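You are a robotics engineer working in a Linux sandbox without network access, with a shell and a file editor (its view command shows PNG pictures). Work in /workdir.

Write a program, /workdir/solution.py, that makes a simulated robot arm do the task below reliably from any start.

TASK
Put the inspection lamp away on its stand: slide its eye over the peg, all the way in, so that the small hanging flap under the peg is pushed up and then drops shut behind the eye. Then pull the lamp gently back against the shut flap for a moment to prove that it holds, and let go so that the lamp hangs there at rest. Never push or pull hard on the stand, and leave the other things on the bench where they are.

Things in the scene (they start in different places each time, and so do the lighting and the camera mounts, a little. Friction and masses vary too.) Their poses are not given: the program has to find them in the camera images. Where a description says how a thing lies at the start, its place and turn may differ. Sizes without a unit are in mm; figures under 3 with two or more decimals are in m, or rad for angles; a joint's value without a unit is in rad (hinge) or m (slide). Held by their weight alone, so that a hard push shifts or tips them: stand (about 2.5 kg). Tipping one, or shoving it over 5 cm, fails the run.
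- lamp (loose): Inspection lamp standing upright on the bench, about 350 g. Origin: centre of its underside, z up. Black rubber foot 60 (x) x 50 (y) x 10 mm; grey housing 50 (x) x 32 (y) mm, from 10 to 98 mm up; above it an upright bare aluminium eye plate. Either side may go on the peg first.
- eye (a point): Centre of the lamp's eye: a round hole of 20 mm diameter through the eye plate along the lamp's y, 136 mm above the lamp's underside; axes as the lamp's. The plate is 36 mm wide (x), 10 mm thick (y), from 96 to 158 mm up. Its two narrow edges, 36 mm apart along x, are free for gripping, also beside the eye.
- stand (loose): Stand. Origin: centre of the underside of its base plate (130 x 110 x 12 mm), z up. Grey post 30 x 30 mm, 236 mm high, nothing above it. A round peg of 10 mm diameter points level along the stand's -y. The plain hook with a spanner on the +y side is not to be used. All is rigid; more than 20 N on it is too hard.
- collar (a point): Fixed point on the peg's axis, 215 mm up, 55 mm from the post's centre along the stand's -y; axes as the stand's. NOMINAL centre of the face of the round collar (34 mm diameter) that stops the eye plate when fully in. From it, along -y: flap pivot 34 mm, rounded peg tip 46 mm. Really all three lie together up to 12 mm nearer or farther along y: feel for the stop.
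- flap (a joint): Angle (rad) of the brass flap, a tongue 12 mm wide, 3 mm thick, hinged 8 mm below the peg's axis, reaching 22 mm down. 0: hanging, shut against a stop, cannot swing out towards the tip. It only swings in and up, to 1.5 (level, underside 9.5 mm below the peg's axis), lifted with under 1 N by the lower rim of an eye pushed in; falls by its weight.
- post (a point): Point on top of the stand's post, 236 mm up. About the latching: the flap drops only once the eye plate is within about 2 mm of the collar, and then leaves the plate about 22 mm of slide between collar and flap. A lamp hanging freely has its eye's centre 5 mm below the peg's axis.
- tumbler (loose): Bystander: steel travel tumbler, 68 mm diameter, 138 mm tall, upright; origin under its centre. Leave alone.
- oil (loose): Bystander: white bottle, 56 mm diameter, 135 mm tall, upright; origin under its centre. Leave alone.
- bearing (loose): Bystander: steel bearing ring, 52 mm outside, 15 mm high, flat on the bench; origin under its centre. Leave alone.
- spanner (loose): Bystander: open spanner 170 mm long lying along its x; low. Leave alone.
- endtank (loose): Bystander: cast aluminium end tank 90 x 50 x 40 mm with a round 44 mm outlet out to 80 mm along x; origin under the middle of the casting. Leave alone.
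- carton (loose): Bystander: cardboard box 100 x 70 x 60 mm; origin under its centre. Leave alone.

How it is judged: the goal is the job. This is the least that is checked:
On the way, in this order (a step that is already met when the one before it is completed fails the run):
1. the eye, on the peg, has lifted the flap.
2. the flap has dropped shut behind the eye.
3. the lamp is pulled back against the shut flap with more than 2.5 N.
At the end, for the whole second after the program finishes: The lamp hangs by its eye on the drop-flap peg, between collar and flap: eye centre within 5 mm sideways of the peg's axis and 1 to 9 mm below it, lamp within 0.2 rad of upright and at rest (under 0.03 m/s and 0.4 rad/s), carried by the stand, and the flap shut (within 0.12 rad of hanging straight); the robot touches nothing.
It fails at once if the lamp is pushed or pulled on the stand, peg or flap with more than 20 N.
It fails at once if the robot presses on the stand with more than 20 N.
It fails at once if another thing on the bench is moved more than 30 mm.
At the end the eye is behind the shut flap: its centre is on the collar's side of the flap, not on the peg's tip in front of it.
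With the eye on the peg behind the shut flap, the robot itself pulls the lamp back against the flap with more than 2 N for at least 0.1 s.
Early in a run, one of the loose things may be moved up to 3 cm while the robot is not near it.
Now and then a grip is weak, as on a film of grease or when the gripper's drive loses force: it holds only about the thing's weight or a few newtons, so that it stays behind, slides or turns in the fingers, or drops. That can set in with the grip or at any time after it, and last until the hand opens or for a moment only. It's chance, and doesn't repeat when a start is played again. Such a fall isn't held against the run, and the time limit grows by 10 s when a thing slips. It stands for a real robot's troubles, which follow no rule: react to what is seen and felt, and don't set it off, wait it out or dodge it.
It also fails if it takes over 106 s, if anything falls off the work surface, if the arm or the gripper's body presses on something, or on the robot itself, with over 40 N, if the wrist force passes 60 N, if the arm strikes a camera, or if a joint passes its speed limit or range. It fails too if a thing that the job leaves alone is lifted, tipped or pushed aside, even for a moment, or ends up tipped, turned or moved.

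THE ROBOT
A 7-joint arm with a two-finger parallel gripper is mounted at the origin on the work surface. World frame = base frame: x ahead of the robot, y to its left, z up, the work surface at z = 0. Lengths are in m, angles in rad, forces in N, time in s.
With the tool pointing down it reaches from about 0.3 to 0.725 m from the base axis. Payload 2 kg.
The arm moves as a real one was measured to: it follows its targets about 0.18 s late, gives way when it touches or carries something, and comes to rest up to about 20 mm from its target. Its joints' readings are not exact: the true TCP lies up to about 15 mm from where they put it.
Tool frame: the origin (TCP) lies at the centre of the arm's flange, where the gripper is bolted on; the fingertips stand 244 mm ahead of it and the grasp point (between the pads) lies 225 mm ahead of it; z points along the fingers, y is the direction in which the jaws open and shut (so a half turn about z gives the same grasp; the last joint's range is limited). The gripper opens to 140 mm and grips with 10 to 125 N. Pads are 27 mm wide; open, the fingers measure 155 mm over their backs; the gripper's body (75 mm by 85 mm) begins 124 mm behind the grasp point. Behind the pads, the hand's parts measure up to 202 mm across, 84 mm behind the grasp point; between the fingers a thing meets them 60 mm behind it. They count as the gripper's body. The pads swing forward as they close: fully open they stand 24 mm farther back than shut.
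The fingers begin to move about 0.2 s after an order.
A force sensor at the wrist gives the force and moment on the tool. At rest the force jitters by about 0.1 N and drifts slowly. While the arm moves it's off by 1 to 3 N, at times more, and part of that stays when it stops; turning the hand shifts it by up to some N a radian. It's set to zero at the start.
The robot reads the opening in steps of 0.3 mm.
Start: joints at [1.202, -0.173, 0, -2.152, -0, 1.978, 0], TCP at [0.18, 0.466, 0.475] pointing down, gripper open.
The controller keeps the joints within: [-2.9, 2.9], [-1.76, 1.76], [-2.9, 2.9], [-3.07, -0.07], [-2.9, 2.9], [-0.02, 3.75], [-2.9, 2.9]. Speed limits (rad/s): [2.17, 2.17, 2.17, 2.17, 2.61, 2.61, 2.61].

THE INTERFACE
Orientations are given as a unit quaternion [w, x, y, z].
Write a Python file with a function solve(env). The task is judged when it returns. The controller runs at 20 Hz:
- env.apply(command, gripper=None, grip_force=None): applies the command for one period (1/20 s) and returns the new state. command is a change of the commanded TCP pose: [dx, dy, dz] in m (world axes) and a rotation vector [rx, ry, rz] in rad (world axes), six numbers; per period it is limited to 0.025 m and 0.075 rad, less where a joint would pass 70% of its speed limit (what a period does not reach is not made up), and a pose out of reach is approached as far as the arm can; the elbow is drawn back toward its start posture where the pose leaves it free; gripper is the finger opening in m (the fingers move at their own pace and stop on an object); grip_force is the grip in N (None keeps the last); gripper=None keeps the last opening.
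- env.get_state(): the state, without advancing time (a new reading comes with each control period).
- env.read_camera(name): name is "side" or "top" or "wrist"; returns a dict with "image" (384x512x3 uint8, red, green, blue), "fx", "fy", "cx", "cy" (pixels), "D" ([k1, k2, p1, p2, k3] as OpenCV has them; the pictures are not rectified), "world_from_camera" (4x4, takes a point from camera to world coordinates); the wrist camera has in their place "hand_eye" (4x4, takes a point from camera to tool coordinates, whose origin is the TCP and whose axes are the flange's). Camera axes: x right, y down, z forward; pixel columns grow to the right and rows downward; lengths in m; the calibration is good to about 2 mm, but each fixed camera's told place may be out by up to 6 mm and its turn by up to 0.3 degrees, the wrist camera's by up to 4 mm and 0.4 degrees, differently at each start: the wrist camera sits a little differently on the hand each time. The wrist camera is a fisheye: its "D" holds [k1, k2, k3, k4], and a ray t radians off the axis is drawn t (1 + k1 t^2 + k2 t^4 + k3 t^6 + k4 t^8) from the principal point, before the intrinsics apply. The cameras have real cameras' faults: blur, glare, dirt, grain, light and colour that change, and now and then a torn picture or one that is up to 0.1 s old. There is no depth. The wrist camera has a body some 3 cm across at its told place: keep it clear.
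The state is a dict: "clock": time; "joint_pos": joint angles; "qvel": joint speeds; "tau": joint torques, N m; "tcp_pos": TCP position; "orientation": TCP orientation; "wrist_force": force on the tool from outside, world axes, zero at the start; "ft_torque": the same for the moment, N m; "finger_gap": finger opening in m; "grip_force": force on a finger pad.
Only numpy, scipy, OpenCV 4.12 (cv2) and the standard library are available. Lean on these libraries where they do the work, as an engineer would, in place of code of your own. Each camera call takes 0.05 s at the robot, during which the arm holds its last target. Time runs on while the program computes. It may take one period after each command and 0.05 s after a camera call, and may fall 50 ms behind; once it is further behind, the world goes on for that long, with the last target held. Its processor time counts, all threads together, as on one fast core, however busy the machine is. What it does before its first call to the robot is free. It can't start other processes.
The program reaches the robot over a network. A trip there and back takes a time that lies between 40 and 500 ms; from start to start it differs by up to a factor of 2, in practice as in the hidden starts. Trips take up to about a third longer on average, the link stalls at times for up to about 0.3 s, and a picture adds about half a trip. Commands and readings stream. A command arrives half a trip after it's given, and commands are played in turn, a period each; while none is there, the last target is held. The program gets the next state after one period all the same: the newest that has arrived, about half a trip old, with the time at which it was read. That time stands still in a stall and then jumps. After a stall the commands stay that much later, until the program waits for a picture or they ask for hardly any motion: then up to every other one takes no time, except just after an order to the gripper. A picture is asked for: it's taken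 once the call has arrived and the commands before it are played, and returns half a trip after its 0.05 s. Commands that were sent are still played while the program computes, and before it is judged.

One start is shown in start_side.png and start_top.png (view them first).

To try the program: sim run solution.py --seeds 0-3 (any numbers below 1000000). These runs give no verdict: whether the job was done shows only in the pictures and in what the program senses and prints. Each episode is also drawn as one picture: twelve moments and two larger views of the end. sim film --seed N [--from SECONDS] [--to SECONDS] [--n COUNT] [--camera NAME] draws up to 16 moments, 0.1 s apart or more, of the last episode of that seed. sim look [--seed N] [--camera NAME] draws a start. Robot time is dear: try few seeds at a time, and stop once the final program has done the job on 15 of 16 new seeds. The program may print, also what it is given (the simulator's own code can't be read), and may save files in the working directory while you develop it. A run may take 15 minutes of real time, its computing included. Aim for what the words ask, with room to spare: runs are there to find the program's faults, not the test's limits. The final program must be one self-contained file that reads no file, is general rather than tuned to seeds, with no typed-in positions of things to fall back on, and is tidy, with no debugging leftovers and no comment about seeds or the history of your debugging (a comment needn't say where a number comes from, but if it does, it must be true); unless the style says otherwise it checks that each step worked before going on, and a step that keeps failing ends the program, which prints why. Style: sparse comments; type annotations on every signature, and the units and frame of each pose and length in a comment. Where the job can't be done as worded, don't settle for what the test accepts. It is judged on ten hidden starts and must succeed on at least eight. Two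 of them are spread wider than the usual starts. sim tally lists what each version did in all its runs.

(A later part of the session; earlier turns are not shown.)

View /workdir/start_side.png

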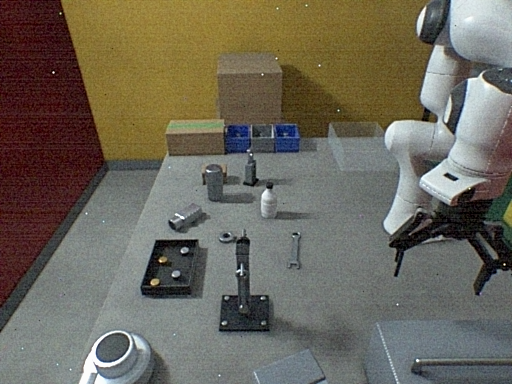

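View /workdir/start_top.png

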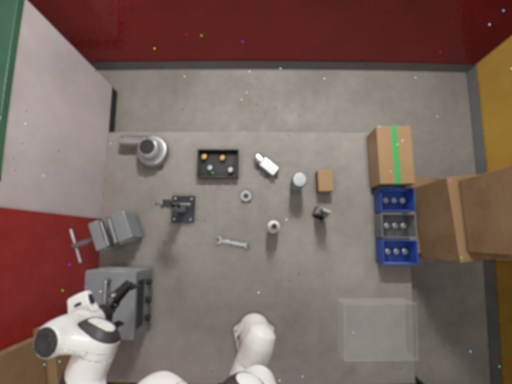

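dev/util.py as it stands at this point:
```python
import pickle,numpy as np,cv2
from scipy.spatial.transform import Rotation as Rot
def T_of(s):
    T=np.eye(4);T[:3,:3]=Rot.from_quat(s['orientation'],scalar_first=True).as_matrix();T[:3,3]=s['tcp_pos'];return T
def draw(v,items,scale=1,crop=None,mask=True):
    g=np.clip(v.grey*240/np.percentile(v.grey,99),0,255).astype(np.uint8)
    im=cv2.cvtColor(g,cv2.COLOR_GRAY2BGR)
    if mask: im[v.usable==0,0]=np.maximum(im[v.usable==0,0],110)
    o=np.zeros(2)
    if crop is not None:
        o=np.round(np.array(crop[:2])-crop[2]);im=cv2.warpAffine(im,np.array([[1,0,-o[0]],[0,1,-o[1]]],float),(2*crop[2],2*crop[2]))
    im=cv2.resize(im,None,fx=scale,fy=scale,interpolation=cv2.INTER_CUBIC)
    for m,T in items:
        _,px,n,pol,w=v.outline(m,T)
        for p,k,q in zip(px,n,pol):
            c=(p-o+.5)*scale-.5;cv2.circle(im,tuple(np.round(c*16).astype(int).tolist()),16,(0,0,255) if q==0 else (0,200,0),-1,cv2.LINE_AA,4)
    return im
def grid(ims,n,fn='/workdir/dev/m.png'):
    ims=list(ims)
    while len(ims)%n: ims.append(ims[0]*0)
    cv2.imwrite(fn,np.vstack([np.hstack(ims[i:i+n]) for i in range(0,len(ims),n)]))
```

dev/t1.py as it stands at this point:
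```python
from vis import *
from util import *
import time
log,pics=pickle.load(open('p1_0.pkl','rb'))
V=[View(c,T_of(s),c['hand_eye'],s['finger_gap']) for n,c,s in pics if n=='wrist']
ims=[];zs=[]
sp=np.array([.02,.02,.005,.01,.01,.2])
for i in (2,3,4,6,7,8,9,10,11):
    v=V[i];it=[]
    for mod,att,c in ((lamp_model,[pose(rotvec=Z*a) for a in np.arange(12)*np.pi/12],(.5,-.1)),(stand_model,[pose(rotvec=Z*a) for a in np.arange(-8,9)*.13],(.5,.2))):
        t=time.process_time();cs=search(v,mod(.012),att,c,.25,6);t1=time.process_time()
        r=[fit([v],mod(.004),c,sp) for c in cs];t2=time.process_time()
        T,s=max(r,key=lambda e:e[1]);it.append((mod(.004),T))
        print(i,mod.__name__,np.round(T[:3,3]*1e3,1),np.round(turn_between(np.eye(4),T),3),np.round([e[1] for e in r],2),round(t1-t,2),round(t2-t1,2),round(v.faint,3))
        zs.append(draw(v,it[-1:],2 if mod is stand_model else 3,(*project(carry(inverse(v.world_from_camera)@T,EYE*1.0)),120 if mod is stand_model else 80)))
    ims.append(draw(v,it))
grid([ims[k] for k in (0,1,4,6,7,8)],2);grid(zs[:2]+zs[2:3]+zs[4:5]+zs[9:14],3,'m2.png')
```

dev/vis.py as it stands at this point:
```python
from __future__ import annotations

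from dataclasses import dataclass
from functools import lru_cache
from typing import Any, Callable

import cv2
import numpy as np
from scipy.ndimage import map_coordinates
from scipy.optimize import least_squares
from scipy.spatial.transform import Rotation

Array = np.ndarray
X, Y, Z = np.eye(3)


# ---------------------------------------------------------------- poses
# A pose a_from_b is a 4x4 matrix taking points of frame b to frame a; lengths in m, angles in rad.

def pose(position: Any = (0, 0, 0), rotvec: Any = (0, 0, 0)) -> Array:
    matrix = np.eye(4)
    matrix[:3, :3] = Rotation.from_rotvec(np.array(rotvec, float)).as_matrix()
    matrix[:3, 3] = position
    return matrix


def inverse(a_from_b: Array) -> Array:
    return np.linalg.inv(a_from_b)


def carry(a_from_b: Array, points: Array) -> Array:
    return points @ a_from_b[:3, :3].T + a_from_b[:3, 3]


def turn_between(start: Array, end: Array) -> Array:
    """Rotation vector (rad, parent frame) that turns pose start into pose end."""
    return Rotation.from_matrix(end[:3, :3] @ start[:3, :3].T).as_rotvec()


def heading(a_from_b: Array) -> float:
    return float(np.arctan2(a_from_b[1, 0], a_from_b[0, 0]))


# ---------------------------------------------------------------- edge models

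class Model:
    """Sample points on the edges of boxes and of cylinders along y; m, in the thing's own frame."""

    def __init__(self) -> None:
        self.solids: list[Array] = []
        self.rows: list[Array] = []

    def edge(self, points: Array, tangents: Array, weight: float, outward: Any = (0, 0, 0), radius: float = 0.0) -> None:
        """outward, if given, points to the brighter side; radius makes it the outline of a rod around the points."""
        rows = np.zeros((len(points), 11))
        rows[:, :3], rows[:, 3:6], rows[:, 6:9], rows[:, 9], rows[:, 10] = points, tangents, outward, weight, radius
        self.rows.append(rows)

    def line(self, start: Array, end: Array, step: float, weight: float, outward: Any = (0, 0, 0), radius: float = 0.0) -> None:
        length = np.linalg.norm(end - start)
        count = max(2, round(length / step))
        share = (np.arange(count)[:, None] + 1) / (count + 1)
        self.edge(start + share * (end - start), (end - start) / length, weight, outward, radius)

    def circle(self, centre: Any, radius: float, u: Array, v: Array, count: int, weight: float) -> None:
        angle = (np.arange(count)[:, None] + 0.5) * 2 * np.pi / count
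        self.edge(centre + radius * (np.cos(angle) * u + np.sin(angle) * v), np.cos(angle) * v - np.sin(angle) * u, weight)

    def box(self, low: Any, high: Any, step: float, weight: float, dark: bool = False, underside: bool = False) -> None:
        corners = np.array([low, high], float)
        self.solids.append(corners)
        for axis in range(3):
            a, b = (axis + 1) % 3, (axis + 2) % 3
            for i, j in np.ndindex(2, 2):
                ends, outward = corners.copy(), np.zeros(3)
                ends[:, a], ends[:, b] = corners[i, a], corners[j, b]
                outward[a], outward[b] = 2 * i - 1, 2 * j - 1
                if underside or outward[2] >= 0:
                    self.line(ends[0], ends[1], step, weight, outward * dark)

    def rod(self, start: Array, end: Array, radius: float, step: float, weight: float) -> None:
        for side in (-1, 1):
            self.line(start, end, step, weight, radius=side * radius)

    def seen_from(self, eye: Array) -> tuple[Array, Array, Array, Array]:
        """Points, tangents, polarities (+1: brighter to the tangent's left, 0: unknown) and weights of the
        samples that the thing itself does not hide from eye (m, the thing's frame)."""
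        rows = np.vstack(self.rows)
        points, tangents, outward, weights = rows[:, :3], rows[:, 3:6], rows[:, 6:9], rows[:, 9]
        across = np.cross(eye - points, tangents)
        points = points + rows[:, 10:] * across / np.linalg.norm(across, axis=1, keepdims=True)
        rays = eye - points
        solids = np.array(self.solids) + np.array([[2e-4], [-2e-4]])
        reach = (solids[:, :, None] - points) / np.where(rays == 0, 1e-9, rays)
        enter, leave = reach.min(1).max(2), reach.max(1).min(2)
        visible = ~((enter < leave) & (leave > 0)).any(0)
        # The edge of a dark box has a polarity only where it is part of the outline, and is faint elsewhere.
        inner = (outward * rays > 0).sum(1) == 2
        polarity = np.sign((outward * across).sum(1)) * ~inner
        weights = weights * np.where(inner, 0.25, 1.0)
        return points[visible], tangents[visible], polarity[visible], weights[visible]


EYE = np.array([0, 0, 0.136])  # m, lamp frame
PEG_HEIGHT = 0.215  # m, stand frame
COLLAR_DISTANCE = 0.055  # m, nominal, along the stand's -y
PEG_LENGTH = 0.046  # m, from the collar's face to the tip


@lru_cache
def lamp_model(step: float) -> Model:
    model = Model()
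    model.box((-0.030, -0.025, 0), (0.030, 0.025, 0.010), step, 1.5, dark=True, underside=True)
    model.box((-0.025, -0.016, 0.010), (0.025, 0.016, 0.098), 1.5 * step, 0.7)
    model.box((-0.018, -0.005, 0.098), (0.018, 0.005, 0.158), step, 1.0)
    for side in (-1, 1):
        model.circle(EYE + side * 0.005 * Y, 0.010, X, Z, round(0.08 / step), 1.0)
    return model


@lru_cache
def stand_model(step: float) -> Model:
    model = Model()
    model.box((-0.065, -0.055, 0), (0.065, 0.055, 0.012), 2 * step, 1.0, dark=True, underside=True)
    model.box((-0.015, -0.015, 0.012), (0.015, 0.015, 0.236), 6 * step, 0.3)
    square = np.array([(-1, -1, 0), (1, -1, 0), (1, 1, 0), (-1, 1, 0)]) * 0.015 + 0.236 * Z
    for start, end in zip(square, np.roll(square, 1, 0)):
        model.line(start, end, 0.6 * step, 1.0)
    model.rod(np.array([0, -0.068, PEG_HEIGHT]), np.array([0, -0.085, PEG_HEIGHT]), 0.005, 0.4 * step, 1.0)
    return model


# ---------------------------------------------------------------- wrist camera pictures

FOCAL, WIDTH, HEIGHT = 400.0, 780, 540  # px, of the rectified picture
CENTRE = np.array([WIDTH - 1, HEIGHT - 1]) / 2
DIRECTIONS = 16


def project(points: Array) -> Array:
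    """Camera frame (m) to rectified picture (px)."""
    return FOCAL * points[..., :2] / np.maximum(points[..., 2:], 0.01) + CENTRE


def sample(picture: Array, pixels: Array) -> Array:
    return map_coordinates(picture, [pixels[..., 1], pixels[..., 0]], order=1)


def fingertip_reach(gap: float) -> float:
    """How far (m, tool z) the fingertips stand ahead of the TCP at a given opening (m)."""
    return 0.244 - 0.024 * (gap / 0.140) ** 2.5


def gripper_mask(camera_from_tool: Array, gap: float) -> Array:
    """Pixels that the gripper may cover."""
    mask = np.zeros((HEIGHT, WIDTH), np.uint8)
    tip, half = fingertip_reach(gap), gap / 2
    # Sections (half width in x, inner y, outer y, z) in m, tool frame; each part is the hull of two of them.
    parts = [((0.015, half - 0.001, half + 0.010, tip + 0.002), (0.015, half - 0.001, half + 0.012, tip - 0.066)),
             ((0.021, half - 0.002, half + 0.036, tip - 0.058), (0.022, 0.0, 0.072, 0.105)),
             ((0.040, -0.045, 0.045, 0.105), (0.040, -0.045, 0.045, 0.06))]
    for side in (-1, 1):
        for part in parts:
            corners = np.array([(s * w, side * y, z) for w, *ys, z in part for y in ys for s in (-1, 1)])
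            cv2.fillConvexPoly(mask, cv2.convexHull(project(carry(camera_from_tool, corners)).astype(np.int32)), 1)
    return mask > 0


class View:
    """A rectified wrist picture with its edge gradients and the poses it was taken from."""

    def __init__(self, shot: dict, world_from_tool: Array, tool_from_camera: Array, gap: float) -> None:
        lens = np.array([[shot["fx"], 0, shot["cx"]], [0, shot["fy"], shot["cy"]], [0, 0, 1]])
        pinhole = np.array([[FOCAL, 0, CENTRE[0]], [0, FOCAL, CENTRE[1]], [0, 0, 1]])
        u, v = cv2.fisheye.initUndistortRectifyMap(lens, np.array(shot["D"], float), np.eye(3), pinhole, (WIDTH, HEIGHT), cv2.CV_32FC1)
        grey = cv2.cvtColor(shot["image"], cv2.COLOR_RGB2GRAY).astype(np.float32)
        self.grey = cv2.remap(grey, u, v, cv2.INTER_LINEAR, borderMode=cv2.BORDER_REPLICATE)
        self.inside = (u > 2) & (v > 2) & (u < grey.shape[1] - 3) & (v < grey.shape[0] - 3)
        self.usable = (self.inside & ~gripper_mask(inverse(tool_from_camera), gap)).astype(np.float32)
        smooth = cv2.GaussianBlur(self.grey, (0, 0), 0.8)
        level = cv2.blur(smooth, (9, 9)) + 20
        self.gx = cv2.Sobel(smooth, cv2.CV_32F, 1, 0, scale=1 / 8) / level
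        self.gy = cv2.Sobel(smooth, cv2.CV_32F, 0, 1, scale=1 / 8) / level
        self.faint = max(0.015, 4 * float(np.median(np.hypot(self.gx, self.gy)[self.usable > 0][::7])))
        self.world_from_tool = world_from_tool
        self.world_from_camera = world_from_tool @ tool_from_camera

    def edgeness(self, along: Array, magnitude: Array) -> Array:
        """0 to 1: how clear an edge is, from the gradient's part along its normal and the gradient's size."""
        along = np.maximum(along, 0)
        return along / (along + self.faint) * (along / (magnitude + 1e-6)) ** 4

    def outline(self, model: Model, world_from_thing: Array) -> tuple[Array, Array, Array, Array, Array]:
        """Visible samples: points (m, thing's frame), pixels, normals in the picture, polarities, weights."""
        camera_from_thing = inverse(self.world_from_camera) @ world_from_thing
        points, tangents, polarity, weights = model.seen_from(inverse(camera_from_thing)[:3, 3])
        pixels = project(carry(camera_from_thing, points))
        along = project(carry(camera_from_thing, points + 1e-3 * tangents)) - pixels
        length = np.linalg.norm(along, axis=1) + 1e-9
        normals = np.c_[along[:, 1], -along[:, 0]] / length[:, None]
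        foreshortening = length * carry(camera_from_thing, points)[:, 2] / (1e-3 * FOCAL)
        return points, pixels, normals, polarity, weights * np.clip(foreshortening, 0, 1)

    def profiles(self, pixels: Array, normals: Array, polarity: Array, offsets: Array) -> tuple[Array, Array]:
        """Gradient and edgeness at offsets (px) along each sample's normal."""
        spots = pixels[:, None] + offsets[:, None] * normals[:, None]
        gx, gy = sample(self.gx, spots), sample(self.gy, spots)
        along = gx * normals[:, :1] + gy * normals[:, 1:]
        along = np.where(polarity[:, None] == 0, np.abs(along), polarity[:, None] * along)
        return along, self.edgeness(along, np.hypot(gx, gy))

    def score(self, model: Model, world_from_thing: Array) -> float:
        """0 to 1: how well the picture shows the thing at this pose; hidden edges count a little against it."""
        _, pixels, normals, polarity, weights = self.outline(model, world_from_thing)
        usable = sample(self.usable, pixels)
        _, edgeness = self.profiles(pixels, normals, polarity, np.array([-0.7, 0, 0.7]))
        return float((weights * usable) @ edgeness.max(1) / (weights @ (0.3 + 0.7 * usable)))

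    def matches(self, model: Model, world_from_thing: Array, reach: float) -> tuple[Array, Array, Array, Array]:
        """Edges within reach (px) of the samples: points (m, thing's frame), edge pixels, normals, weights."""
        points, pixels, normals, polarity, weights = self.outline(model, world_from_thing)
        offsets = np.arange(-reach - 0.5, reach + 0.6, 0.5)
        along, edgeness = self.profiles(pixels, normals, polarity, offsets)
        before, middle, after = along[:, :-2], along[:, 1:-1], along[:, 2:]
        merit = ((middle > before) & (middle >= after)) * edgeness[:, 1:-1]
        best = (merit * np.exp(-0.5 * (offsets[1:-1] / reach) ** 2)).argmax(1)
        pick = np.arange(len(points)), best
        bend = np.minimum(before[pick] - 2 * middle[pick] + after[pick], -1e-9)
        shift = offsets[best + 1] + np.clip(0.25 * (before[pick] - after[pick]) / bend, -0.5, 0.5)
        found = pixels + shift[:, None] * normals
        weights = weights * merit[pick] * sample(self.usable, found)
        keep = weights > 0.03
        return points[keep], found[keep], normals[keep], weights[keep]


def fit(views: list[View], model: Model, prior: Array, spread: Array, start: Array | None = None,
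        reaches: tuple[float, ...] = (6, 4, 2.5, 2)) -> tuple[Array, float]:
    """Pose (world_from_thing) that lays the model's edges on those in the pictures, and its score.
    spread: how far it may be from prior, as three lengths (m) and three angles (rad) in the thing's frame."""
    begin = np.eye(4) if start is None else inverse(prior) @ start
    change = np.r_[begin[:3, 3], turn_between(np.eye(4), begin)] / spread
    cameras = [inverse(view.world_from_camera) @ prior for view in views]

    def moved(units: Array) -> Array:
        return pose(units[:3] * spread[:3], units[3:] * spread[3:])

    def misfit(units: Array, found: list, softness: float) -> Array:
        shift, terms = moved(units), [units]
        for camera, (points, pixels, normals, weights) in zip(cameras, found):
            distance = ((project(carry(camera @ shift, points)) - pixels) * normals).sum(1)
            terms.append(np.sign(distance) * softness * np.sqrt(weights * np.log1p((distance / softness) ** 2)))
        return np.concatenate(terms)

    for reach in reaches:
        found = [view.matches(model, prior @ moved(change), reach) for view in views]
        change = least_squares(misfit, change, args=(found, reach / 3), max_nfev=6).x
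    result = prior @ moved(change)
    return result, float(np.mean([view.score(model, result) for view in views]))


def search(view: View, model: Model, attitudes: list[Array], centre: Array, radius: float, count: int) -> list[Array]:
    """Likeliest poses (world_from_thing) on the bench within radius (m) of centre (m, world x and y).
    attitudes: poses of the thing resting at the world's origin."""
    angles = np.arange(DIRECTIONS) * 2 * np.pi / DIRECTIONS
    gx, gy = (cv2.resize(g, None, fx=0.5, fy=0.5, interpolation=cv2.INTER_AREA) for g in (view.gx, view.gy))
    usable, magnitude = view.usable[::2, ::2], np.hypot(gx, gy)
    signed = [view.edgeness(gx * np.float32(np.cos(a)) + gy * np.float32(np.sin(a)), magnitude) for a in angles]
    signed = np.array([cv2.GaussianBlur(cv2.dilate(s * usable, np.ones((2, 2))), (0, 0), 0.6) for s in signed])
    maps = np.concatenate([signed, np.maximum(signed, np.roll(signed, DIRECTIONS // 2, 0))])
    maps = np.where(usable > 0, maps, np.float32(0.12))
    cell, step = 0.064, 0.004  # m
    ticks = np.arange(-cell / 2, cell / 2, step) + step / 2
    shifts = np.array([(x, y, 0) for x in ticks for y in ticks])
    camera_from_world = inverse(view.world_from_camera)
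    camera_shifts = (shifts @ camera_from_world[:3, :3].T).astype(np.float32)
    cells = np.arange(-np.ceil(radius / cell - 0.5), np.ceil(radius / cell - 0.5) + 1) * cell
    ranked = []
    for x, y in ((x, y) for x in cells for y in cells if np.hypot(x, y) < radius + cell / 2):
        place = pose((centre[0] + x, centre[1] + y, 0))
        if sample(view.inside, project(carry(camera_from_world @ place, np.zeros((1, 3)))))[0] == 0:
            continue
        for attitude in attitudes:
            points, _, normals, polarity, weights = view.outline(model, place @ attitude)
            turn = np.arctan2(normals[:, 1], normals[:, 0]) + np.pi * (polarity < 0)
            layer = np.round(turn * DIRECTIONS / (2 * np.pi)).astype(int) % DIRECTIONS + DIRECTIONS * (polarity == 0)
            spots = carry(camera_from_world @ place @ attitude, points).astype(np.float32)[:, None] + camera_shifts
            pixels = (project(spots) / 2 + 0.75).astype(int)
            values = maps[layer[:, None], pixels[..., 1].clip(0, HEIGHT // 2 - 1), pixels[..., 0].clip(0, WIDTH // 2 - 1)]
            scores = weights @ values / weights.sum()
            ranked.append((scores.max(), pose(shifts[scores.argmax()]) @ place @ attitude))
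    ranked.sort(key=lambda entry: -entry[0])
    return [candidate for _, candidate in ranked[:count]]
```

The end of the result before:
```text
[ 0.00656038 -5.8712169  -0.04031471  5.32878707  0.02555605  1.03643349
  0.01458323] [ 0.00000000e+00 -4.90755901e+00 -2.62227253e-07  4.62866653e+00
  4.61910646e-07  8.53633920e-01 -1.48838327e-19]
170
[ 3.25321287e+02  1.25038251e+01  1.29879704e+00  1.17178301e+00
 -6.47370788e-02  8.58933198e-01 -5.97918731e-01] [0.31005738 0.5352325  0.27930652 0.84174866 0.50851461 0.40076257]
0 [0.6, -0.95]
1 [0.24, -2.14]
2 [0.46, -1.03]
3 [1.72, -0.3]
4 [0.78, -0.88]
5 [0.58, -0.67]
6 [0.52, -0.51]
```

```bash
cd /workdir/dev; python3 - <<'E'
s=open('vis.py').read()
s=s.replace('''        self.rows: list[Array] = []
''','''        self.rows = np.zeros((0, 11))
''').replace("        self.rows.append(rows)\n","        self.rows = np.vstack([self.rows, rows])\n")
s=s.replace('''        rows = np.vstack(self.rows)
''','''        rows = self.rows
''')
s=s.replace('''def circle(self, centre: Any, radius: float, u: Array, v: Array, count: int, weight: float) -> None:
        angle = (np.arange(count)[:, None] + 0.5) * 2 * np.pi / count
''','''def circle(self, centre: Any, radius: float, u: Array, v: Array, count: int, weight: float, arc: float = 2 * np.pi) -> None:
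        angle = (np.arange(count)[:, None] + 0.5) * arc / count
''')
a=s.index('@lru_cache\ndef stand_model');b=s.index('# ---------------------------------------------------------------- wrist')
s=s[:a]+'''@lru_cache
def peg_model(step: float, collar: float) -> Model:
    """The peg with its collar's face this far (m) along the stand's -y."""
    model = Model()
    face = np.array([0, -collar, PEG_HEIGHT])
    model.solids.append(np.array([face + (-0.011, 0, -0.011), face + (0.011, 0.007, 0.011)]))
    model.rod(face - 0.006 * Y, face - 0.030 * Y, 0.005, 0.6 * step, 1.0)
    model.circle(face - (PEG_LENGTH - 0.005) * Y, 0.005, X, -Y, round(0.04 / step), 1.0, np.pi)
    for depth in (0, 0.007):
        model.circle(face + depth * Y, 0.017, X, Z, round(0.06 / step), 0.6, np.pi)
    return model


@lru_cache
def stand_model(step: float, collar: float | None = None) -> Model:
    model = Model()
    model.box((-0.065, -0.055, 0), (0.065, 0.055, 0.012), 2 * step, 0.7, dark=True, underside=True)
    model.box((-0.015, -0.015, 0.012), (0.015, 0.015, 0.236), 6 * step, 0.3)
    square = np.array([(-1, -1, 0), (1, -1, 0), (1, 1, 0), (-1, 1, 0)])
    for start, end in zip(square, np.roll(square, 1, 0)):
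        model.line(0.015 * start + 0.236 * Z, 0.015 * end + 0.236 * Z, 0.6 * step, 1.0)
        model.circle(start * (0.050, 0.040, 0) + 0.016 * Z, 0.006, X, Y, round(0.045 / step), 1.0)  # bolt head
    if collar is None:
        model.rod(np.array([0, -0.068, PEG_HEIGHT]), np.array([0, -0.085, PEG_HEIGHT]), 0.005, 0.4 * step, 1.0)
    else:
        model.rows = np.vstack([model.rows, peg_model(step, collar).rows])
    return model


def fingertip_reach(gap: float) -> float:
    """How far (m, tool z) the fingertips stand ahead of the TCP at an opening (m); they swing on 0.1 m links."""
    return 0.144 + float(np.sqrt(0.1 ** 2 - (gap / 2 - 0.005) ** 2))


def pads_model(gap: float) -> Model:
    """Outline of the open pads as the wrist camera sees it; m, tool frame."""
    model = Model()
    tip = fingertip_reach(gap) * Z
    for out in (Y, -Y):
        near, far = tip + gap / 2 * out - 0.0135 * X, tip + gap / 2 * out + 0.0135 * X
        back = near + 0.0075 * out
        model.solids.append(np.sort([back - 0.065 * Z, far], 0))
        model.line(near, far, 0.002, 1.0, Z - out)
        model.line(near, back, 0.002, 1.0, Z - X)
        model.line(far, far - 0.030 * Z, 0.002, 1.0, X - out)
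        model.line(back, back - 0.035 * Z, 0.002, 1.0, out - X)
    return model


'''+s[b:]
a=s.index('def fingertip_reach(gap: float) -> float:\n    """How far (m, tool z) the fingertips stand ahead of the TCP at a given');b=s.index('def gripper_mask')
s=s[:a]+s[b:]
s=s.replace('''             ((0.021, half - 0.002, half + 0.036, tip - 0.058), (0.022, 0.0, 0.072, 0.105)),
''','''             ((0.019, half - 0.001, half + 0.018, tip - 0.062), (0.021, 0.004, 0.030, 0.085)),
             ((0.015, half + 0.010, half + 0.046, tip - 0.060), (0.021, 0.030, half / 3 + 0.078, 0.085)),
''').replace("((0.040, -0.045, 0.045, 0.105), (0.040, -0.045, 0.045, 0.06))","((0.032, -0.045, 0.045, 0.095), (0.038, -0.045, 0.045, 0.060))")
s=s.replace("cell, step = 0.064, 0.004  # m","cell, step = 0.060, 0.005  # m")
s=s.replace('''        if sample(view.inside, project(carry(camera_from_world @ place, np.zeros((1, 3)))))[0] == 0:
''','''        if not sample(dark, project(carry(camera_from_world @ place, shifts))).any():
''').replace('''    ranked = []
''','''    grey = cv2.resize(view.grey, None, fx=0.25, fy=0.25, interpolation=cv2.INTER_AREA).astype(np.uint8)
    dark = (view.grey < 0.75 * cv2.resize(cv2.medianBlur(grey, 61), (WIDTH, HEIGHT))) & (view.usable > 0)
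    dark = cv2.dilate(cv2.morphologyEx(dark.astype(np.uint8), cv2.MORPH_OPEN, np.ones((3, 3))), np.ones((25, 25)))
    ranked = []
''')
open('vis.py','w').write(s)
E
cat > t1.py <<'E'
from vis import *
from util import *
import time
log,pics=pickle.load(open('p1_0.pkl','rb'))
W=[(c,s) for n,c,s in pics if n=='wrist']
for c,s in W[:10]:
    v=View(c,np.eye(4),c['hand_eye'],s['finger_gap']);v.usable=v.inside.astype(np.float32)
    T,sc=fit([v],pads_model(.14),np.eye(4),np.array([.004]*3+[.003]*3),reaches=(10,6,3,2))
    print(np.round(T[:3,3]*1e3,1),np.round(turn_between(np.eye(4),T),4),np.round(1e3*carry(T,Z*.22),1),round(sc,2))
V=[View(c,T_of(s),inverse(T)@c['hand_eye'],s['finger_gap']) for c,s in W]
ims=[];zs=[]
sp=np.array([.02,.02,.006,.02,.02,.2])
for i in (2,3,4,6,7,8,9,10,11):
    v=V[i];it=[]
    for mod,att,c in ((lamp_model,[pose(rotvec=Z*a) for a in np.arange(12)*np.pi/12],(.5,-.1)),(stand_model,[pose(rotvec=Z*a) for a in np.arange(-8,9)*.13],(.5,.2))):
        t=time.process_time();cs=search(v,mod(.012),att,c,.25,6);t1=time.process_time()
        r=[fit([v],mod(.004),c,sp) for c in cs];t2=time.process_time()
        T,s=max(r,key=lambda e:e[1]);it.append((mod(.004),T))
        print(i,mod.__name__,np.round(T[:3,3]*1e3,1),np.round(turn_between(np.eye(4),T),3),np.round([e[1] for e in r],2),round(t1-t,2),round(t2-t1,2),round(v.faint,3))
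    cs=np.arange(.041,.0695,.001);sc=[v.score(peg_model(.003,c),T) for c in cs];print('  collar',cs[np.argmax(sc)],np.round(sc,2))
    it[-1]=(stand_model(.004,cs[np.argmax(sc)]),T)
    ims.append(draw(v,it))
grid([ims[k] for k in (0,1,4,6,7,8)],2)
E
OMP_NUM_THREADS=1 python3 t1.py
```

View /workdir/dev/m.png

```text
[ 3.1 -0.6 -2.4] [-0.0004  0.0001 -0.0004] [  3.1  -0.5 217.6] 0.72
[ 3.2 -0.4 -3.1] [-0.0009  0.0002 -0.0015] [ 3.300e+00 -2.000e-01  2.169e+02] 0.63
[ 3.5 -0.  -2.8] [0.0005 0.0004 0.0012] [ 3.600e+00 -1.000e-01  2.172e+02] 0.67
[ 3.6  0.  -3. ] [0.0009 0.0002 0.0027] [ 3.70e+00 -2.00e-01  2.17e+02] 0.6
[ 3.6  0.  -2.9] [0.0004 0.0002 0.0014] [ 3.700e+00 -1.000e-01  2.171e+02] 0.64
[ 3.1 -0.5 -2.6] [-0.0009  0.0001 -0.0015] [  3.1  -0.3 217.4] 0.75
[ 3.1  0.  -2.4] [0.0012 0.     0.0026] [ 3.200e+00 -2.000e-01  2.176e+02] 0.58
[ 3.  -0.5 -2.2] [-0.0005  0.     -0.0005] [  3.   -0.4 217.8] 0.81
[ 3.8  0.1 -3. ] [0.0011 0.0002 0.0025] [ 3.90e+00 -1.00e-01  2.17e+02] 0.64
[ 3.  -0.2 -2.3] [ 0.0003 -0.      0.0007] [  3.   -0.3 217.7] 0.79
2 lamp_model [ 543.9 -124.2   -1.7] [-0.024  0.001  0.56 ] [0.74 0.42 0.5  0.72 0.43 0.51] 1.69 0.41 0.015
2 stand_model [528.2 179.4  -3.6] [-0.023 -0.007 -0.349] [0.75 0.58 0.54 0.51 0.59 0.75] 1.5 0.25 0.015
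  collar 0.06200000000000002 [0.33 0.33 0.35 0.38 0.36 0.37 0.36 0.37 0.36 0.37 0.4  0.43 0.46 0.48
 0.5  0.51 0.51 0.56 0.62 0.66 0.72 0.74 0.72 0.63 0.51 0.46 0.47 0.5
 0.52]
3 lamp_model [ 538.5 -122.5   -7.2] [-0.024  0.008  0.558] [0.68 0.68 0.53 0.55 0.52 0.55] 0.96 0.23 0.015
3 stand_model [522.5 179.6  -8.8] [-0.016 -0.004 -0.34 ] [0.66 0.69 0.62 0.42 0.44 0.45] 1.27 0.27 0.015
  collar 0.06000000000000002 [0.39 0.39 0.4  0.37 0.37 0.37 0.38 0.4  0.42 0.46 0.49 0.53 0.55 0.58
 0.61 0.64 0.65 0.67 0.68 0.69 0.69 0.65 0.61 0.54 0.54 0.54 0.58 0.62
 0.62]
4 lamp_model [ 533.6 -119.7   -4.8] [-0.016  0.004  0.57 ] [0.72 0.72 0.72 0.72 0.72 0.49] 0.89 0.4 0.015
4 stand_model [519.3 182.3 -12.4] [-0.031  0.003 -0.345] [0.66 0.66 0.66 0.66 0.5  0.61] 0.99 0.26 0.015
  collar 0.041 [0. 0. 0. 0. 0. 0. 0. 0. 0. 0. 0. 0. 0. 0. 0. 0. 0. 0. 0. 0. 0. 0. 0. 0.
 0. 0. 0. 0. 0.]
6 lamp_model [ 542.6 -120.9   -2.5] [-0.019 -0.     0.554] [0.64 0.64 0.52 0.48 0.48 0.44] 0.88 0.4 0.015
6 stand_model [529.  182.3  -4.8] [-0.001 -0.011 -0.353] [0.48 0.44 0.51 0.44 0.38 0.32] 1.0 0.31 0.015
  collar 0.05900000000000002 [0.3  0.33 0.31 0.29 0.27 0.27 0.27 0.29 0.35 0.38 0.41 0.4  0.38 0.38
 0.4  0.44 0.49 0.53 0.56 0.54 0.47 0.43 0.42 0.44 0.45 0.44 0.42 0.37
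 0.32]
7 lamp_model [521.6 149.3   1.1] [ 0.053 -0.009  2.793] [0.49 0.51 0.44 0.45 0.47 0.4 ] 0.78 0.37 0.015
7 stand_model [530.5 182.7  -2.1] [-0.012 -0.005 -0.35 ] [0.7  0.7  0.56 0.54 0.58 0.43] 2.17 0.4 0.015
  collar 0.06300000000000003 [0.41 0.43 0.39 0.4  0.41 0.4  0.41 0.39 0.39 0.4  0.38 0.39 0.42 0.46
 0.45 0.47 0.45 0.5  0.54 0.6  0.66 0.71 0.71 0.61 0.5  0.47 0.45 0.49
 0.49]
8 lamp_model [ 542.9 -123.4   -2.3] [-0.024  0.002  0.556] [0.66 0.66 0.51 0.44 0.5  0.39] 1.63 0.42 0.015
8 stand_model [527.3 180.9  -3.1] [-0.019 -0.005 -0.349] [0.78 0.55 0.47 0.39 0.78 0.34] 1.96 0.4 0.015
  collar 0.06200000000000002 [0.32 0.3  0.3  0.3  0.32 0.34 0.35 0.37 0.37 0.4  0.4  0.43 0.5  0.52
 0.54 0.48 0.49 0.51 0.56 0.61 0.69 0.69 0.67 0.54 0.42 0.39 0.39 0.43
 0.43]
9 lamp_model [ 539.8 -123.    -6.2] [-0.019  0.006  0.561] [0.71 0.52 0.48 0.44 0.46 0.71] 1.26 0.4 0.015
9 stand_model [524.9 182.   -3.7] [-0.02   0.006 -0.354] [0.78 0.55 0.51 0.44 0.48 0.42] 2.17 0.41 0.015
  collar 0.06200000000000002 [0.4  0.41 0.42 0.43 0.46 0.45 0.49 0.48 0.49 0.47 0.48 0.5  0.55 0.59
 0.6  0.55 0.55 0.61 0.63 0.7  0.78 0.82 0.78 0.69 0.54 0.47 0.45 0.48
 0.5 ]
10 lamp_model [545.1 140.   -1.3] [-0.034 -0.008  2.78 ] [0.45 0.5  0.46 0.45 0.47 0.48] 1.21 0.43 0.015
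10 stand_model [524.8 182.1  -3.1] [-0.019  0.006 -0.354] [0.74 0.44 0.48 0.41 0.41 0.32] 2.17 0.41 0.015
  collar 0.06200000000000002 [0.37 0.37 0.37 0.38 0.43 0.41 0.46 0.45 0.44 0.43 0.45 0.47 0.52 0.56
 0.54 0.5  0.5  0.55 0.57 0.63 0.71 0.74 0.69 0.59 0.46 0.36 0.37 0.41
 0.42]
11 lamp_model [ 5.458e+02  1.408e+02 -1.000e-01] [-0.041 -0.022  2.816] [0.52 0.52 0.43 0.38 0.45 0.49] 0.97 0.45 0.015
11 stand_model [524.8 181.9  -2.4] [-0.02   0.005 -0.353] [0.73 0.46 0.49 0.41 0.57 0.32] 2.04 0.41 0.015
  collar 0.06200000000000002 [0.39 0.36 0.37 0.38 0.42 0.41 0.43 0.46 0.45 0.45 0.45 0.47 0.53 0.55
 0.54 0.49 0.5  0.54 0.56 0.62 0.71 0.72 0.67 0.55 0.42 0.35 0.36 0.42
 0.41]
```

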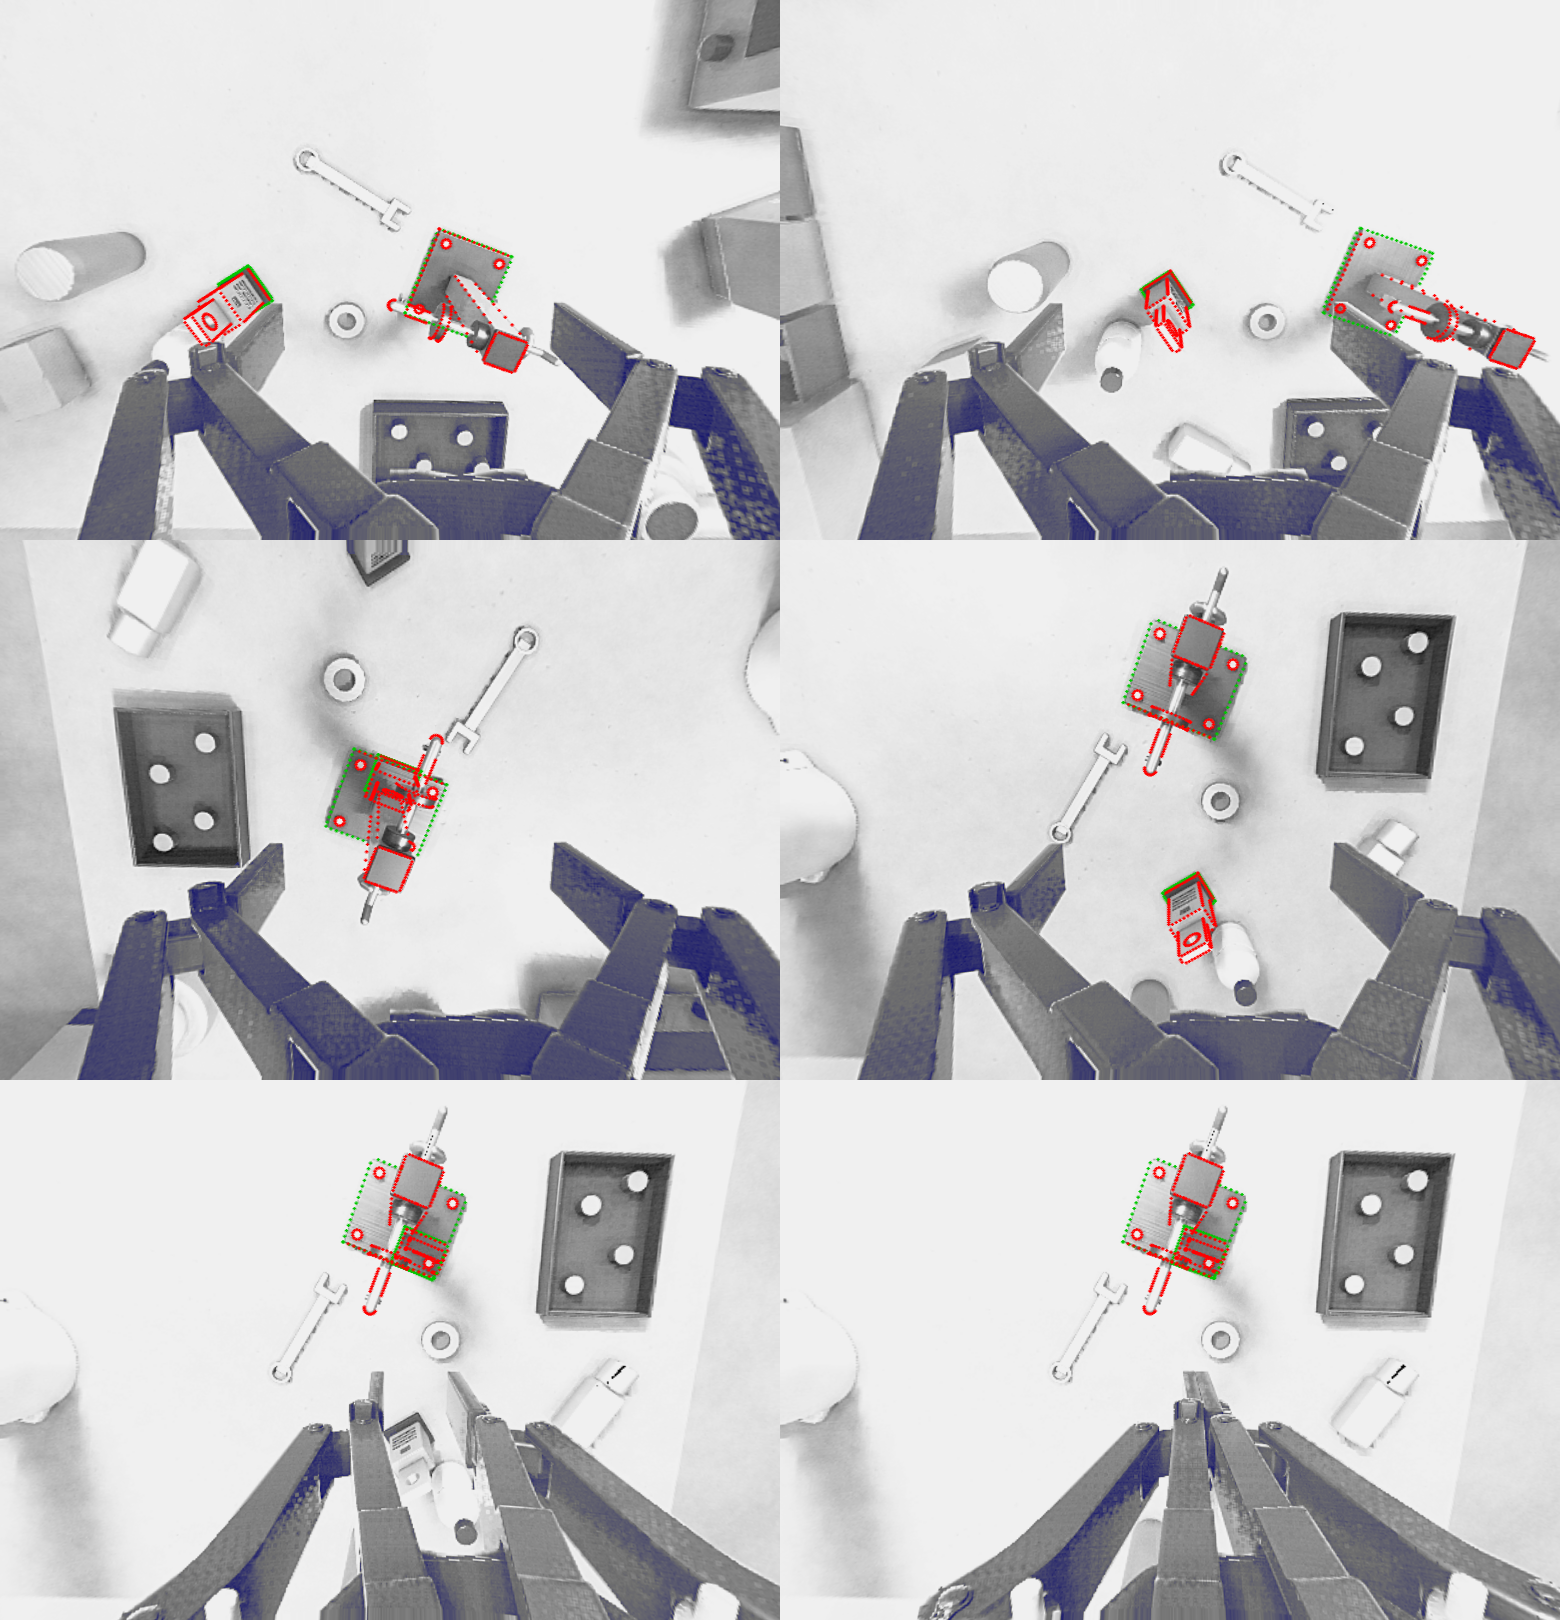

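```bash
cd /workdir/dev; cat > arm.py <<'E'


# ---------------------------------------------------------------- arm

PERIOD = 0.05  # s
# Modified Denavit-Hartenberg rows: a (m), d (m), alpha (quarter turns); the last d reaches the TCP.
LINKS = [(0, 0.333, 0), (0, 0, -1), (0, 0.316, 1), (0.0825, 0, 1), (-0.0825, 0.384, -1), (0, 0, 1), (0.088, 0.107, 1)]
# The arm acts as springs against joint friction; these values were fitted to its torque readings.
JOINT_STIFFNESS = np.diag([52, 39, 65, 32, 45, 32, 13.0])  # N m/rad
TCP_STIFFNESS = np.diag([325, 325, 325, 12.5, 12.5, 12.5])  # N/m, N m/rad
JOINT_FRICTION = np.array([0.75, 1.15, 0.72, 1.0, 0.82, 0.58, 0.5])  # N m
GRASP_POINT = pose(0.225 * Z)  # tool_from_grasp


class Trouble(Exception):
    """A step did not work."""


def jacobian(joints: Array) -> Array:
    """Joint speeds to the TCP's linear and angular speed in world axes."""
    frame, axes, origins = np.eye(4), [], []
    for (a, d, quarters), angle in zip(LINKS, joints):
        c, s, upright = np.cos(angle), np.sin(angle), 1 - abs(quarters)
        frame = frame @ np.array([[c, -s, 0, a], [s * upright, c * upright, -quarters, -quarters * d],
                                  [s * quarters, c * quarters, upright, upright * d], [0, 0, 0, 1]])
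        axes.append(frame[:3, 2])
        origins.append(frame[:3, 3])
    return np.vstack([np.cross(axes, frame[:3, 3] - origins).T, np.transpose(axes)])


def difference(start: Array, end: Array) -> Array:
    """Shift (m) and rotation vector (rad) in world axes from pose start to pose end."""
    return np.r_[end[:3, 3] - start[:3, 3], turn_between(start, end)]


def displaced(start: Array, change: Array) -> Array:
    """Inverse of difference."""
    return pose(start[:3, 3] + change[:3], change[3:]) @ pose(-start[:3, 3]) @ start


class Arm:
    """Steers the TCP along a reference pose, leading the commanded pose by what friction and load take away."""

    def __init__(self, env: Any) -> None:
        self.env = env
        self.state = env.get_state()
        self.reference = self.tcp  # world_from_tool
        self.commanded = self.tcp  # world_from_tool
        self.bias = np.zeros(6)  # m and rad, world axes: the lead that the model does not explain
        self.slack = np.zeros(7)  # -1 to 1: which way each joint last moved
        self.lead = np.zeros(7)  # follows slack at a limited rate
        self.payload = 0.0  # N
        self.readings = [self.state["wrist_force"]]  # N, world axes
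        self.watch: Callable[[], None] | None = None
        self.tool_from_camera: Array | None = None

    @property
    def tcp(self) -> Array:
        """Measured world_from_tool."""
        return pose(self.state["tcp_pos"], Rotation.from_quat(self.state["orientation"], scalar_first=True).as_rotvec())

    @property
    def gap(self) -> float:
        return float(self.state["finger_gap"])

    def force(self, periods: int = 3) -> Array:
        """Mean of the latest wrist forces; N, world axes."""
        return np.mean(self.readings[-periods:], axis=0)

    def step(self, reference: Array, gripper: float | None = None, grip_force: float | None = None) -> None:
        """One period toward reference (world_from_tool); gripper in m, grip_force in N."""
        speeds = jacobian(self.state["joint_pos"])
        self.slack = np.clip(self.slack + np.linalg.pinv(speeds) @ difference(self.reference, reference) / 6e-4, -1, 1)
        self.lead += np.clip(self.slack - self.lead, -0.5, 0.5)
        torque = 0.9 * JOINT_FRICTION * self.lead + self.payload * speeds[2]
        give = speeds @ np.linalg.solve(speeds.T @ TCP_STIFFNESS @ speeds + JOINT_STIFFNESS, torque)
        change = difference(self.commanded, displaced(reference, give + self.bias))
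        change /= max(1, np.linalg.norm(change[:3]) / 0.024, np.linalg.norm(change[3:]) / 0.072)
        self.reference, self.commanded = reference, displaced(self.commanded, change)
        self.state = self.env.apply(change, gripper=gripper, grip_force=grip_force)
        self.readings.append(self.state["wrist_force"])
        if self.watch:
            self.watch()

    def hold(self, seconds: float) -> None:
        for _ in range(round(seconds / PERIOD)):
            self.step(self.reference)

    def grip(self, gap: float, force: float | None = None) -> None:
        self.step(self.reference, gap, force)

    def move(self, goal: Array, speed: float = 0.22, via: Array | None = None) -> None:
        """Smooth move to goal (world_from_tool) at a mean speed in m/s; via (m, world) bends the grasp point's path."""
        start = self.reference @ GRASP_POINT
        change = difference(start, goal @ GRASP_POINT)
        # A turn goes the way that keeps the last joint in range, which may be the long way round.
        tilt = difference(pose(rotvec=-heading(start) * Z) @ start, pose(rotvec=-heading(goal) * Z) @ goal)[3:]
        swing = self.swing(goal)
        bend = np.zeros(3) if via is None else via - start[:3, 3] - change[:3] / 2
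        length = np.linalg.norm(change[:3]) + np.linalg.norm(bend)
        seconds = max(0.3, length / speed, 1.5 * np.sqrt(length), 1.3 * abs(swing), 2 * np.linalg.norm(tilt))
        for share in np.linspace(0, 1, round(seconds / PERIOD) + 1)[1:]:
            u = share * share * (3 - 2 * share)
            frame = pose(rotvec=(heading(start) + u * swing) * Z) @ pose(rotvec=u * tilt) @ pose(rotvec=-heading(start) * Z) @ start
            frame[:3, 3] = start[:3, 3] + u * change[:3] + 2 * u * (1 - u) * bend
            self.step(frame @ inverse(GRASP_POINT))

    def swing(self, goal: Array) -> float:
        """Turn (rad, about world z) from the reference to goal (world_from_tool)."""
        bearing = np.arctan2(goal[1, 3], goal[0, 3]) - np.arctan2(self.reference[1, 3], self.reference[0, 3])
        return float(bearing + wrist_angle(self.reference) - wrist_angle(goal))

    def settle(self) -> None:
        """Waits until the readings show the arm at rest."""
        self.hold(0.6)
        for _ in range(16):
            if np.linalg.norm(jacobian(self.state["joint_pos"])[:3] @ self.state["qvel"]) < 0.003:
                break
            self.hold(PERIOD)

    def anchor(self) -> None:
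        """At rest and free of contact: moves the reference to where the arm is, leaving the command as it is."""
        limit = np.repeat([0.015, 0.04], 3)
        self.bias = np.clip(self.bias + difference(self.tcp, self.reference), -limit, limit)
        self.reference = self.tcp

    def shoot(self) -> dict:
        """A wrist picture once the arm has come to rest."""
        self.hold(0.5)
        shot = self.env.read_camera("wrist")
        self.state = self.env.get_state()
        self.readings.append(self.state["wrist_force"])
        return shot

    def look(self) -> View:
        shot = self.shoot()
        return View(shot, self.tcp, self.tool_from_camera, self.gap)


def wrist_angle(world_from_tool: Array) -> float:
    """About where the last joint stands (rad) with the tool pointing down at this pose."""
    angle = np.arctan2(world_from_tool[1, 3], world_from_tool[0, 3]) - heading(world_from_tool)
    return float((angle + np.pi) % (2 * np.pi) - np.pi)
E
cat > job1.py <<'E'


def down(p, yaw): return pose(p, yaw*Z) @ pose(rotvec=np.pi*X)
GRIP=np.eye(4);GRIP[:3,:3]=np.c_[-Y,-X,-Z];GRIP[:3,3]=(0,-.008,.116+.243)
BENCH=np.array([.02,.02,.006,.02,.02,.2])
def rep(n,T,s=0): print(f'{n}: {np.round(T[:3,3]*1e3,1)} {np.round(turn_between(np.eye(4),T),3)} {s:.2f}')
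def solve(env):
    a=Arm(env)
    def err(n): print(f"t={a.state['clock']:.1f} {n} err",np.round(difference(a.reference@GRASP_POINT,a.tcp@GRASP_POINT)*1e3,1),'F',np.round(a.force(1),1),'gap',round(a.gap,4),round(a.state['grip_force'],1))
    def look(n):
        v=a.look();err(n);a.anchor();return v
    a.move(down((.56,.2,.58),0),via=np.array([.2,.46,.40]))
    shot=a.shoot();err('s1');a.anchor()
    v=View(shot,np.eye(4),shot['hand_eye'],a.gap);v.usable=v.inside.astype(np.float32)
    T,sc=fit([v],pads_model(.14),np.eye(4),np.array([.004]*3+[.003]*3),reaches=(10,6,3,2));rep('pads',T,sc)
    a.tool_from_camera=inverse(T)@shot['hand_eye']
    v1=View(shot,a.tcp,a.tool_from_camera,a.gap)
    def find(v,mod,att,c,rad):
        r=[fit([v],mod(.004),c,BENCH) for c in search(v,mod(.012),att,c,rad,6)];print(np.round([e[1] for e in r],2));return max(r,key=lambda e:e[1])
    a.move(down((.54,-.15,.58),0));v2=look('s2')
    S,s=find(v1,stand_model,[pose(rotvec=Z*k*.13) for k in range(-8,9)],(.5,.2),.2);rep('stand',S,s)
    L,s=find(v2,lamp_model,[pose(rotvec=Z*k*np.pi/12) for k in range(12)],(.5,-.17),.22);rep('lamp',L,s)
    if s<.55: return
    L=min((L,L@pose(rotvec=np.pi*Z)),key=lambda l:abs(wrist_angle(l@GRIP)-.9))
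    a.grip(.062)
    a.move(pose(.16*Z)@L@pose(-.03*Y)@GRIP);va=look('hover')
    L,s=fit([va],lamp_model(.003),L,BENCH,reaches=(10,6,4,2.5,2));rep('lamp',L,s)
    if s<.5: return
    a.move(L@pose(.065*Z)@GRIP);vb=look('near')
    L1,s=fit([vb],lamp_model(.003),L,BENCH);rep('lamp 1view',L1,s)
    L,s=fit([va,vb],lamp_model(.003),L,BENCH);rep('lamp',L,s)
    a.move(L@GRIP,.06);vc=look('down')
    L1,s=fit([vc],lamp_model(.003),L,BENCH);rep('lamp 1view',L1,s)
    L,s=fit([va,vb,vc],lamp_model(.003),L,BENCH);rep('lamp',L,s)
    a.move(L@GRIP,.06);a.settle();err('adjust');f0=a.force(4)
    rep('planned vs actual',GRIP@inverse(a.tcp)@L)
    a.grip(0,70);a.hold(.6);vd=a.look();err('closed')
    L,s=fit([vd],lamp_model(.003),L,BENCH*.3);rep('inhand',GRIP@inverse(a.tcp)@L,s);H=inverse(a.tcp)@L
    a.payload=3.4
    a.move(pose(.165*Z)@a.reference,.12);ve=look('lifted')
    L,s=fit([ve],lamp_model(.003),a.tcp@H,BENCH*.3);H=inverse(a.tcp)@L;rep('inhand',GRIP@H,s)
    if a.gap<.03: return
    def at(x,y,z): return S@pose((x,y,PEG_HEIGHT+z)-EYE)@inverse(H)
    a.move(at(.04,-.18,.085));vf=look('standA')
    S,s=find(vf,stand_model,[pose(rotvec=Z*(heading(S)+k*.1)) for k in (-1,0,1)],S[:2,3],.05);rep('stand',S,s)
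    a.move(at(0,-.15,.085));vg=look('standB')
    S1,s=fit([vg],stand_model(.004),S,BENCH);rep('stand 1view',S1,s)
    S,s=fit([vf,vg],stand_model(.004),S,BENCH);rep('stand',S,s)
    cs=np.arange(.041,.0695,.001);sc=[vf.score(peg_model(.003,c),S)+vg.score(peg_model(.003,c),S) for c in cs];c=cs[np.argmax(sc)];print('collar',c,max(sc)/2)
    tip=-c-PEG_LENGTH
    a.move(at(0,tip-.040,-.0025),.1);vh=look('low')
    S1,s=fit([vh],stand_model(.004,c),S,BENCH);rep('stand 1view',S1,s)
    S,s=fit([vf,vg,vh],stand_model(.004,c),S,BENCH);rep('stand',S,s)
    L,s=fit([vh],lamp_model(.003),a.tcp@H,BENCH*.3);rep('inhand',GRIP@inverse(a.tcp)@L,s)
    a.move(at(0,tip-.013,-.0025),.05);vi=look('before tip')
    S1,s=fit([vi],stand_model(.004,c),S,BENCH);rep('stand 1view',S1,s)
    a.hold(.2);base=a.force(4)
    F=lambda n=3:(a.force(n)-base)@S[:3,:3]
    def where(n): print(f"t={a.state['clock']:.1f} {n} eye",np.round((carry(inverse(S)@a.tcp@H,EYE)-(0,-c,PEG_HEIGHT))*1e3,1),'ref',np.round((carry(inverse(S)@a.reference@H,EYE)-(0,-c,PEG_HEIGHT))*1e3,1),'F',np.round(F(),1))
    where('start')
    def slide(goal,speed,stop,preload=None):
        p=carry(inverse(S)@a.reference@H,EYE)-PEG_HEIGHT*Z;d=np.array(goal)-p;n=max(1,round(np.linalg.norm(d)/speed/PERIOD))
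        for i in range(n):
            if stop(): return True
            m=d/n
            if preload is not None:
                e=F()-preload*Z;e=e-np.clip(e,-.7,.7);m=m+np.clip(e*[1,0,1],-3,3)*.0007*PERIOD
            a.step(pose(S[:3,:3]@m)@a.reference)
        return False
    cur=lambda:carry(inverse(S)@a.reference@H,EYE)-PEG_HEIGHT*Z
    hit=slide((0,tip+.004,-.0025),.015,lambda:np.linalg.norm(F())>4);a.settle();where(f'entered {hit}')
    a.look()
    if F()[1]<-3: return
    hit=slide(cur()-.012*Z,.005,lambda:F()[2]>1.2);a.settle();where(f'seated {hit}')
    a.look()
    hit=slide(cur()*[1,0,1]+(-c-.005+.012)*Y,.014,lambda:F()[1]<-5,2);a.settle();where(f'collar {hit}')
    a.look()
    hit=slide(cur()-.045*Y,.014,lambda:F()[1]>4,2);a.settle();where(f'pulled {hit}')
    a.look()
    slide(cur()*[1,0,1]+(-c-.016)*Y,.02,lambda:False,3.4);a.settle();where('middle')
    a.grip(.062);a.hold(.5);a.payload=0;a.look();where('open')
    a.move(S@pose(.08*Z)@inverse(S)@a.reference,.08);look('up');look('up');look('up')
E
cat > shim.py <<'E'


_solve = solve
def solve(env):
    import pickle, os, traceback, time
    ev = []
    class W:
        def apply(self, c, gripper=None, grip_force=None):
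            s = env.apply(c, gripper=gripper, grip_force=grip_force); ev.append(('a', np.array(c), gripper, s, cur[0].reference.copy() if cur else None)); return s
        def get_state(self):
            s = env.get_state(); ev.append(('s', s)); return s
        def read_camera(self, n):
            c = env.read_camera(n); ev.append(('c', c, env.get_state(), cur[0].tool_from_camera if cur else None)); return c
    cur = []
    init = Arm.__init__
    def patched(self, e): init(self, e); cur[:] = [self]
    Arm.__init__ = patched
    np.set_printoptions(suppress=True, linewidth=200)
    try: _solve(W())
    except Exception: traceback.print_exc(); print(traceback.format_exc())
    finally:
        Arm.__init__ = init
        k = 0
        while True:
            try: f = open(f'/workdir/dev/logs/{k}.pkl', 'xb'); break
            except FileExistsError: k += 1
        pickle.dump(ev, f); f.close(); print('log', k)
E
mkdir -p logs; cat vis.py arm.py job1.py shim.py > run.py; cd ..; time sim run dev/run.py --seeds 1
```

```text
seed 1: ran (11.72 s, 1.13 s of it while the program computed)
  peaks (forces smoothed over 0.04 s; joint_speed as a share of its limit): {'wrist_N': 2.61, 'joint_speed': 0.22}
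  printed:
    t=4.3 s1 err [  8.9   1.1  -4.9   4.9 -18.7  -1.1] F [-0.6  0.1 -0.1] gap 0.1401 0.0
    pads: [ 2.9  3.6 -1.6] [ 0.001 -0.     0.003] 0.66
    t=7.2 s2 err [-10.4  -2.    1.6  -3.1   0.1   3.3] F [-0.7 -0.1 -0.1] gap 0.1401 0.0
    [0.7  0.57 0.48 0.61 0.36 0.42]
    stand: [600.8 337.   -4.3] [-0.019 -0.017  0.294] 0.70
    [0.73 0.73 0.73 0.45 0.45 0.43]
    lamp: [559.6 -54.5  -5.6] [-0.013  0.018  1.733] 0.73
    t=10.2 hover err [ 3.5  4.6 -7.1 -1.6 15.7 -5.2] F [-0.4 -0.   0.2] gap 0.0619 0.0
    lamp: [560.4 -51.   -6.9] [-0.02   0.022  1.747] 0.29
    log 0
seed 1 drawn, picture: /workdir/pics/film_2_1.png
1 run

real	0m53.806s
user	0m0.105s
sys	0m0.033s
```

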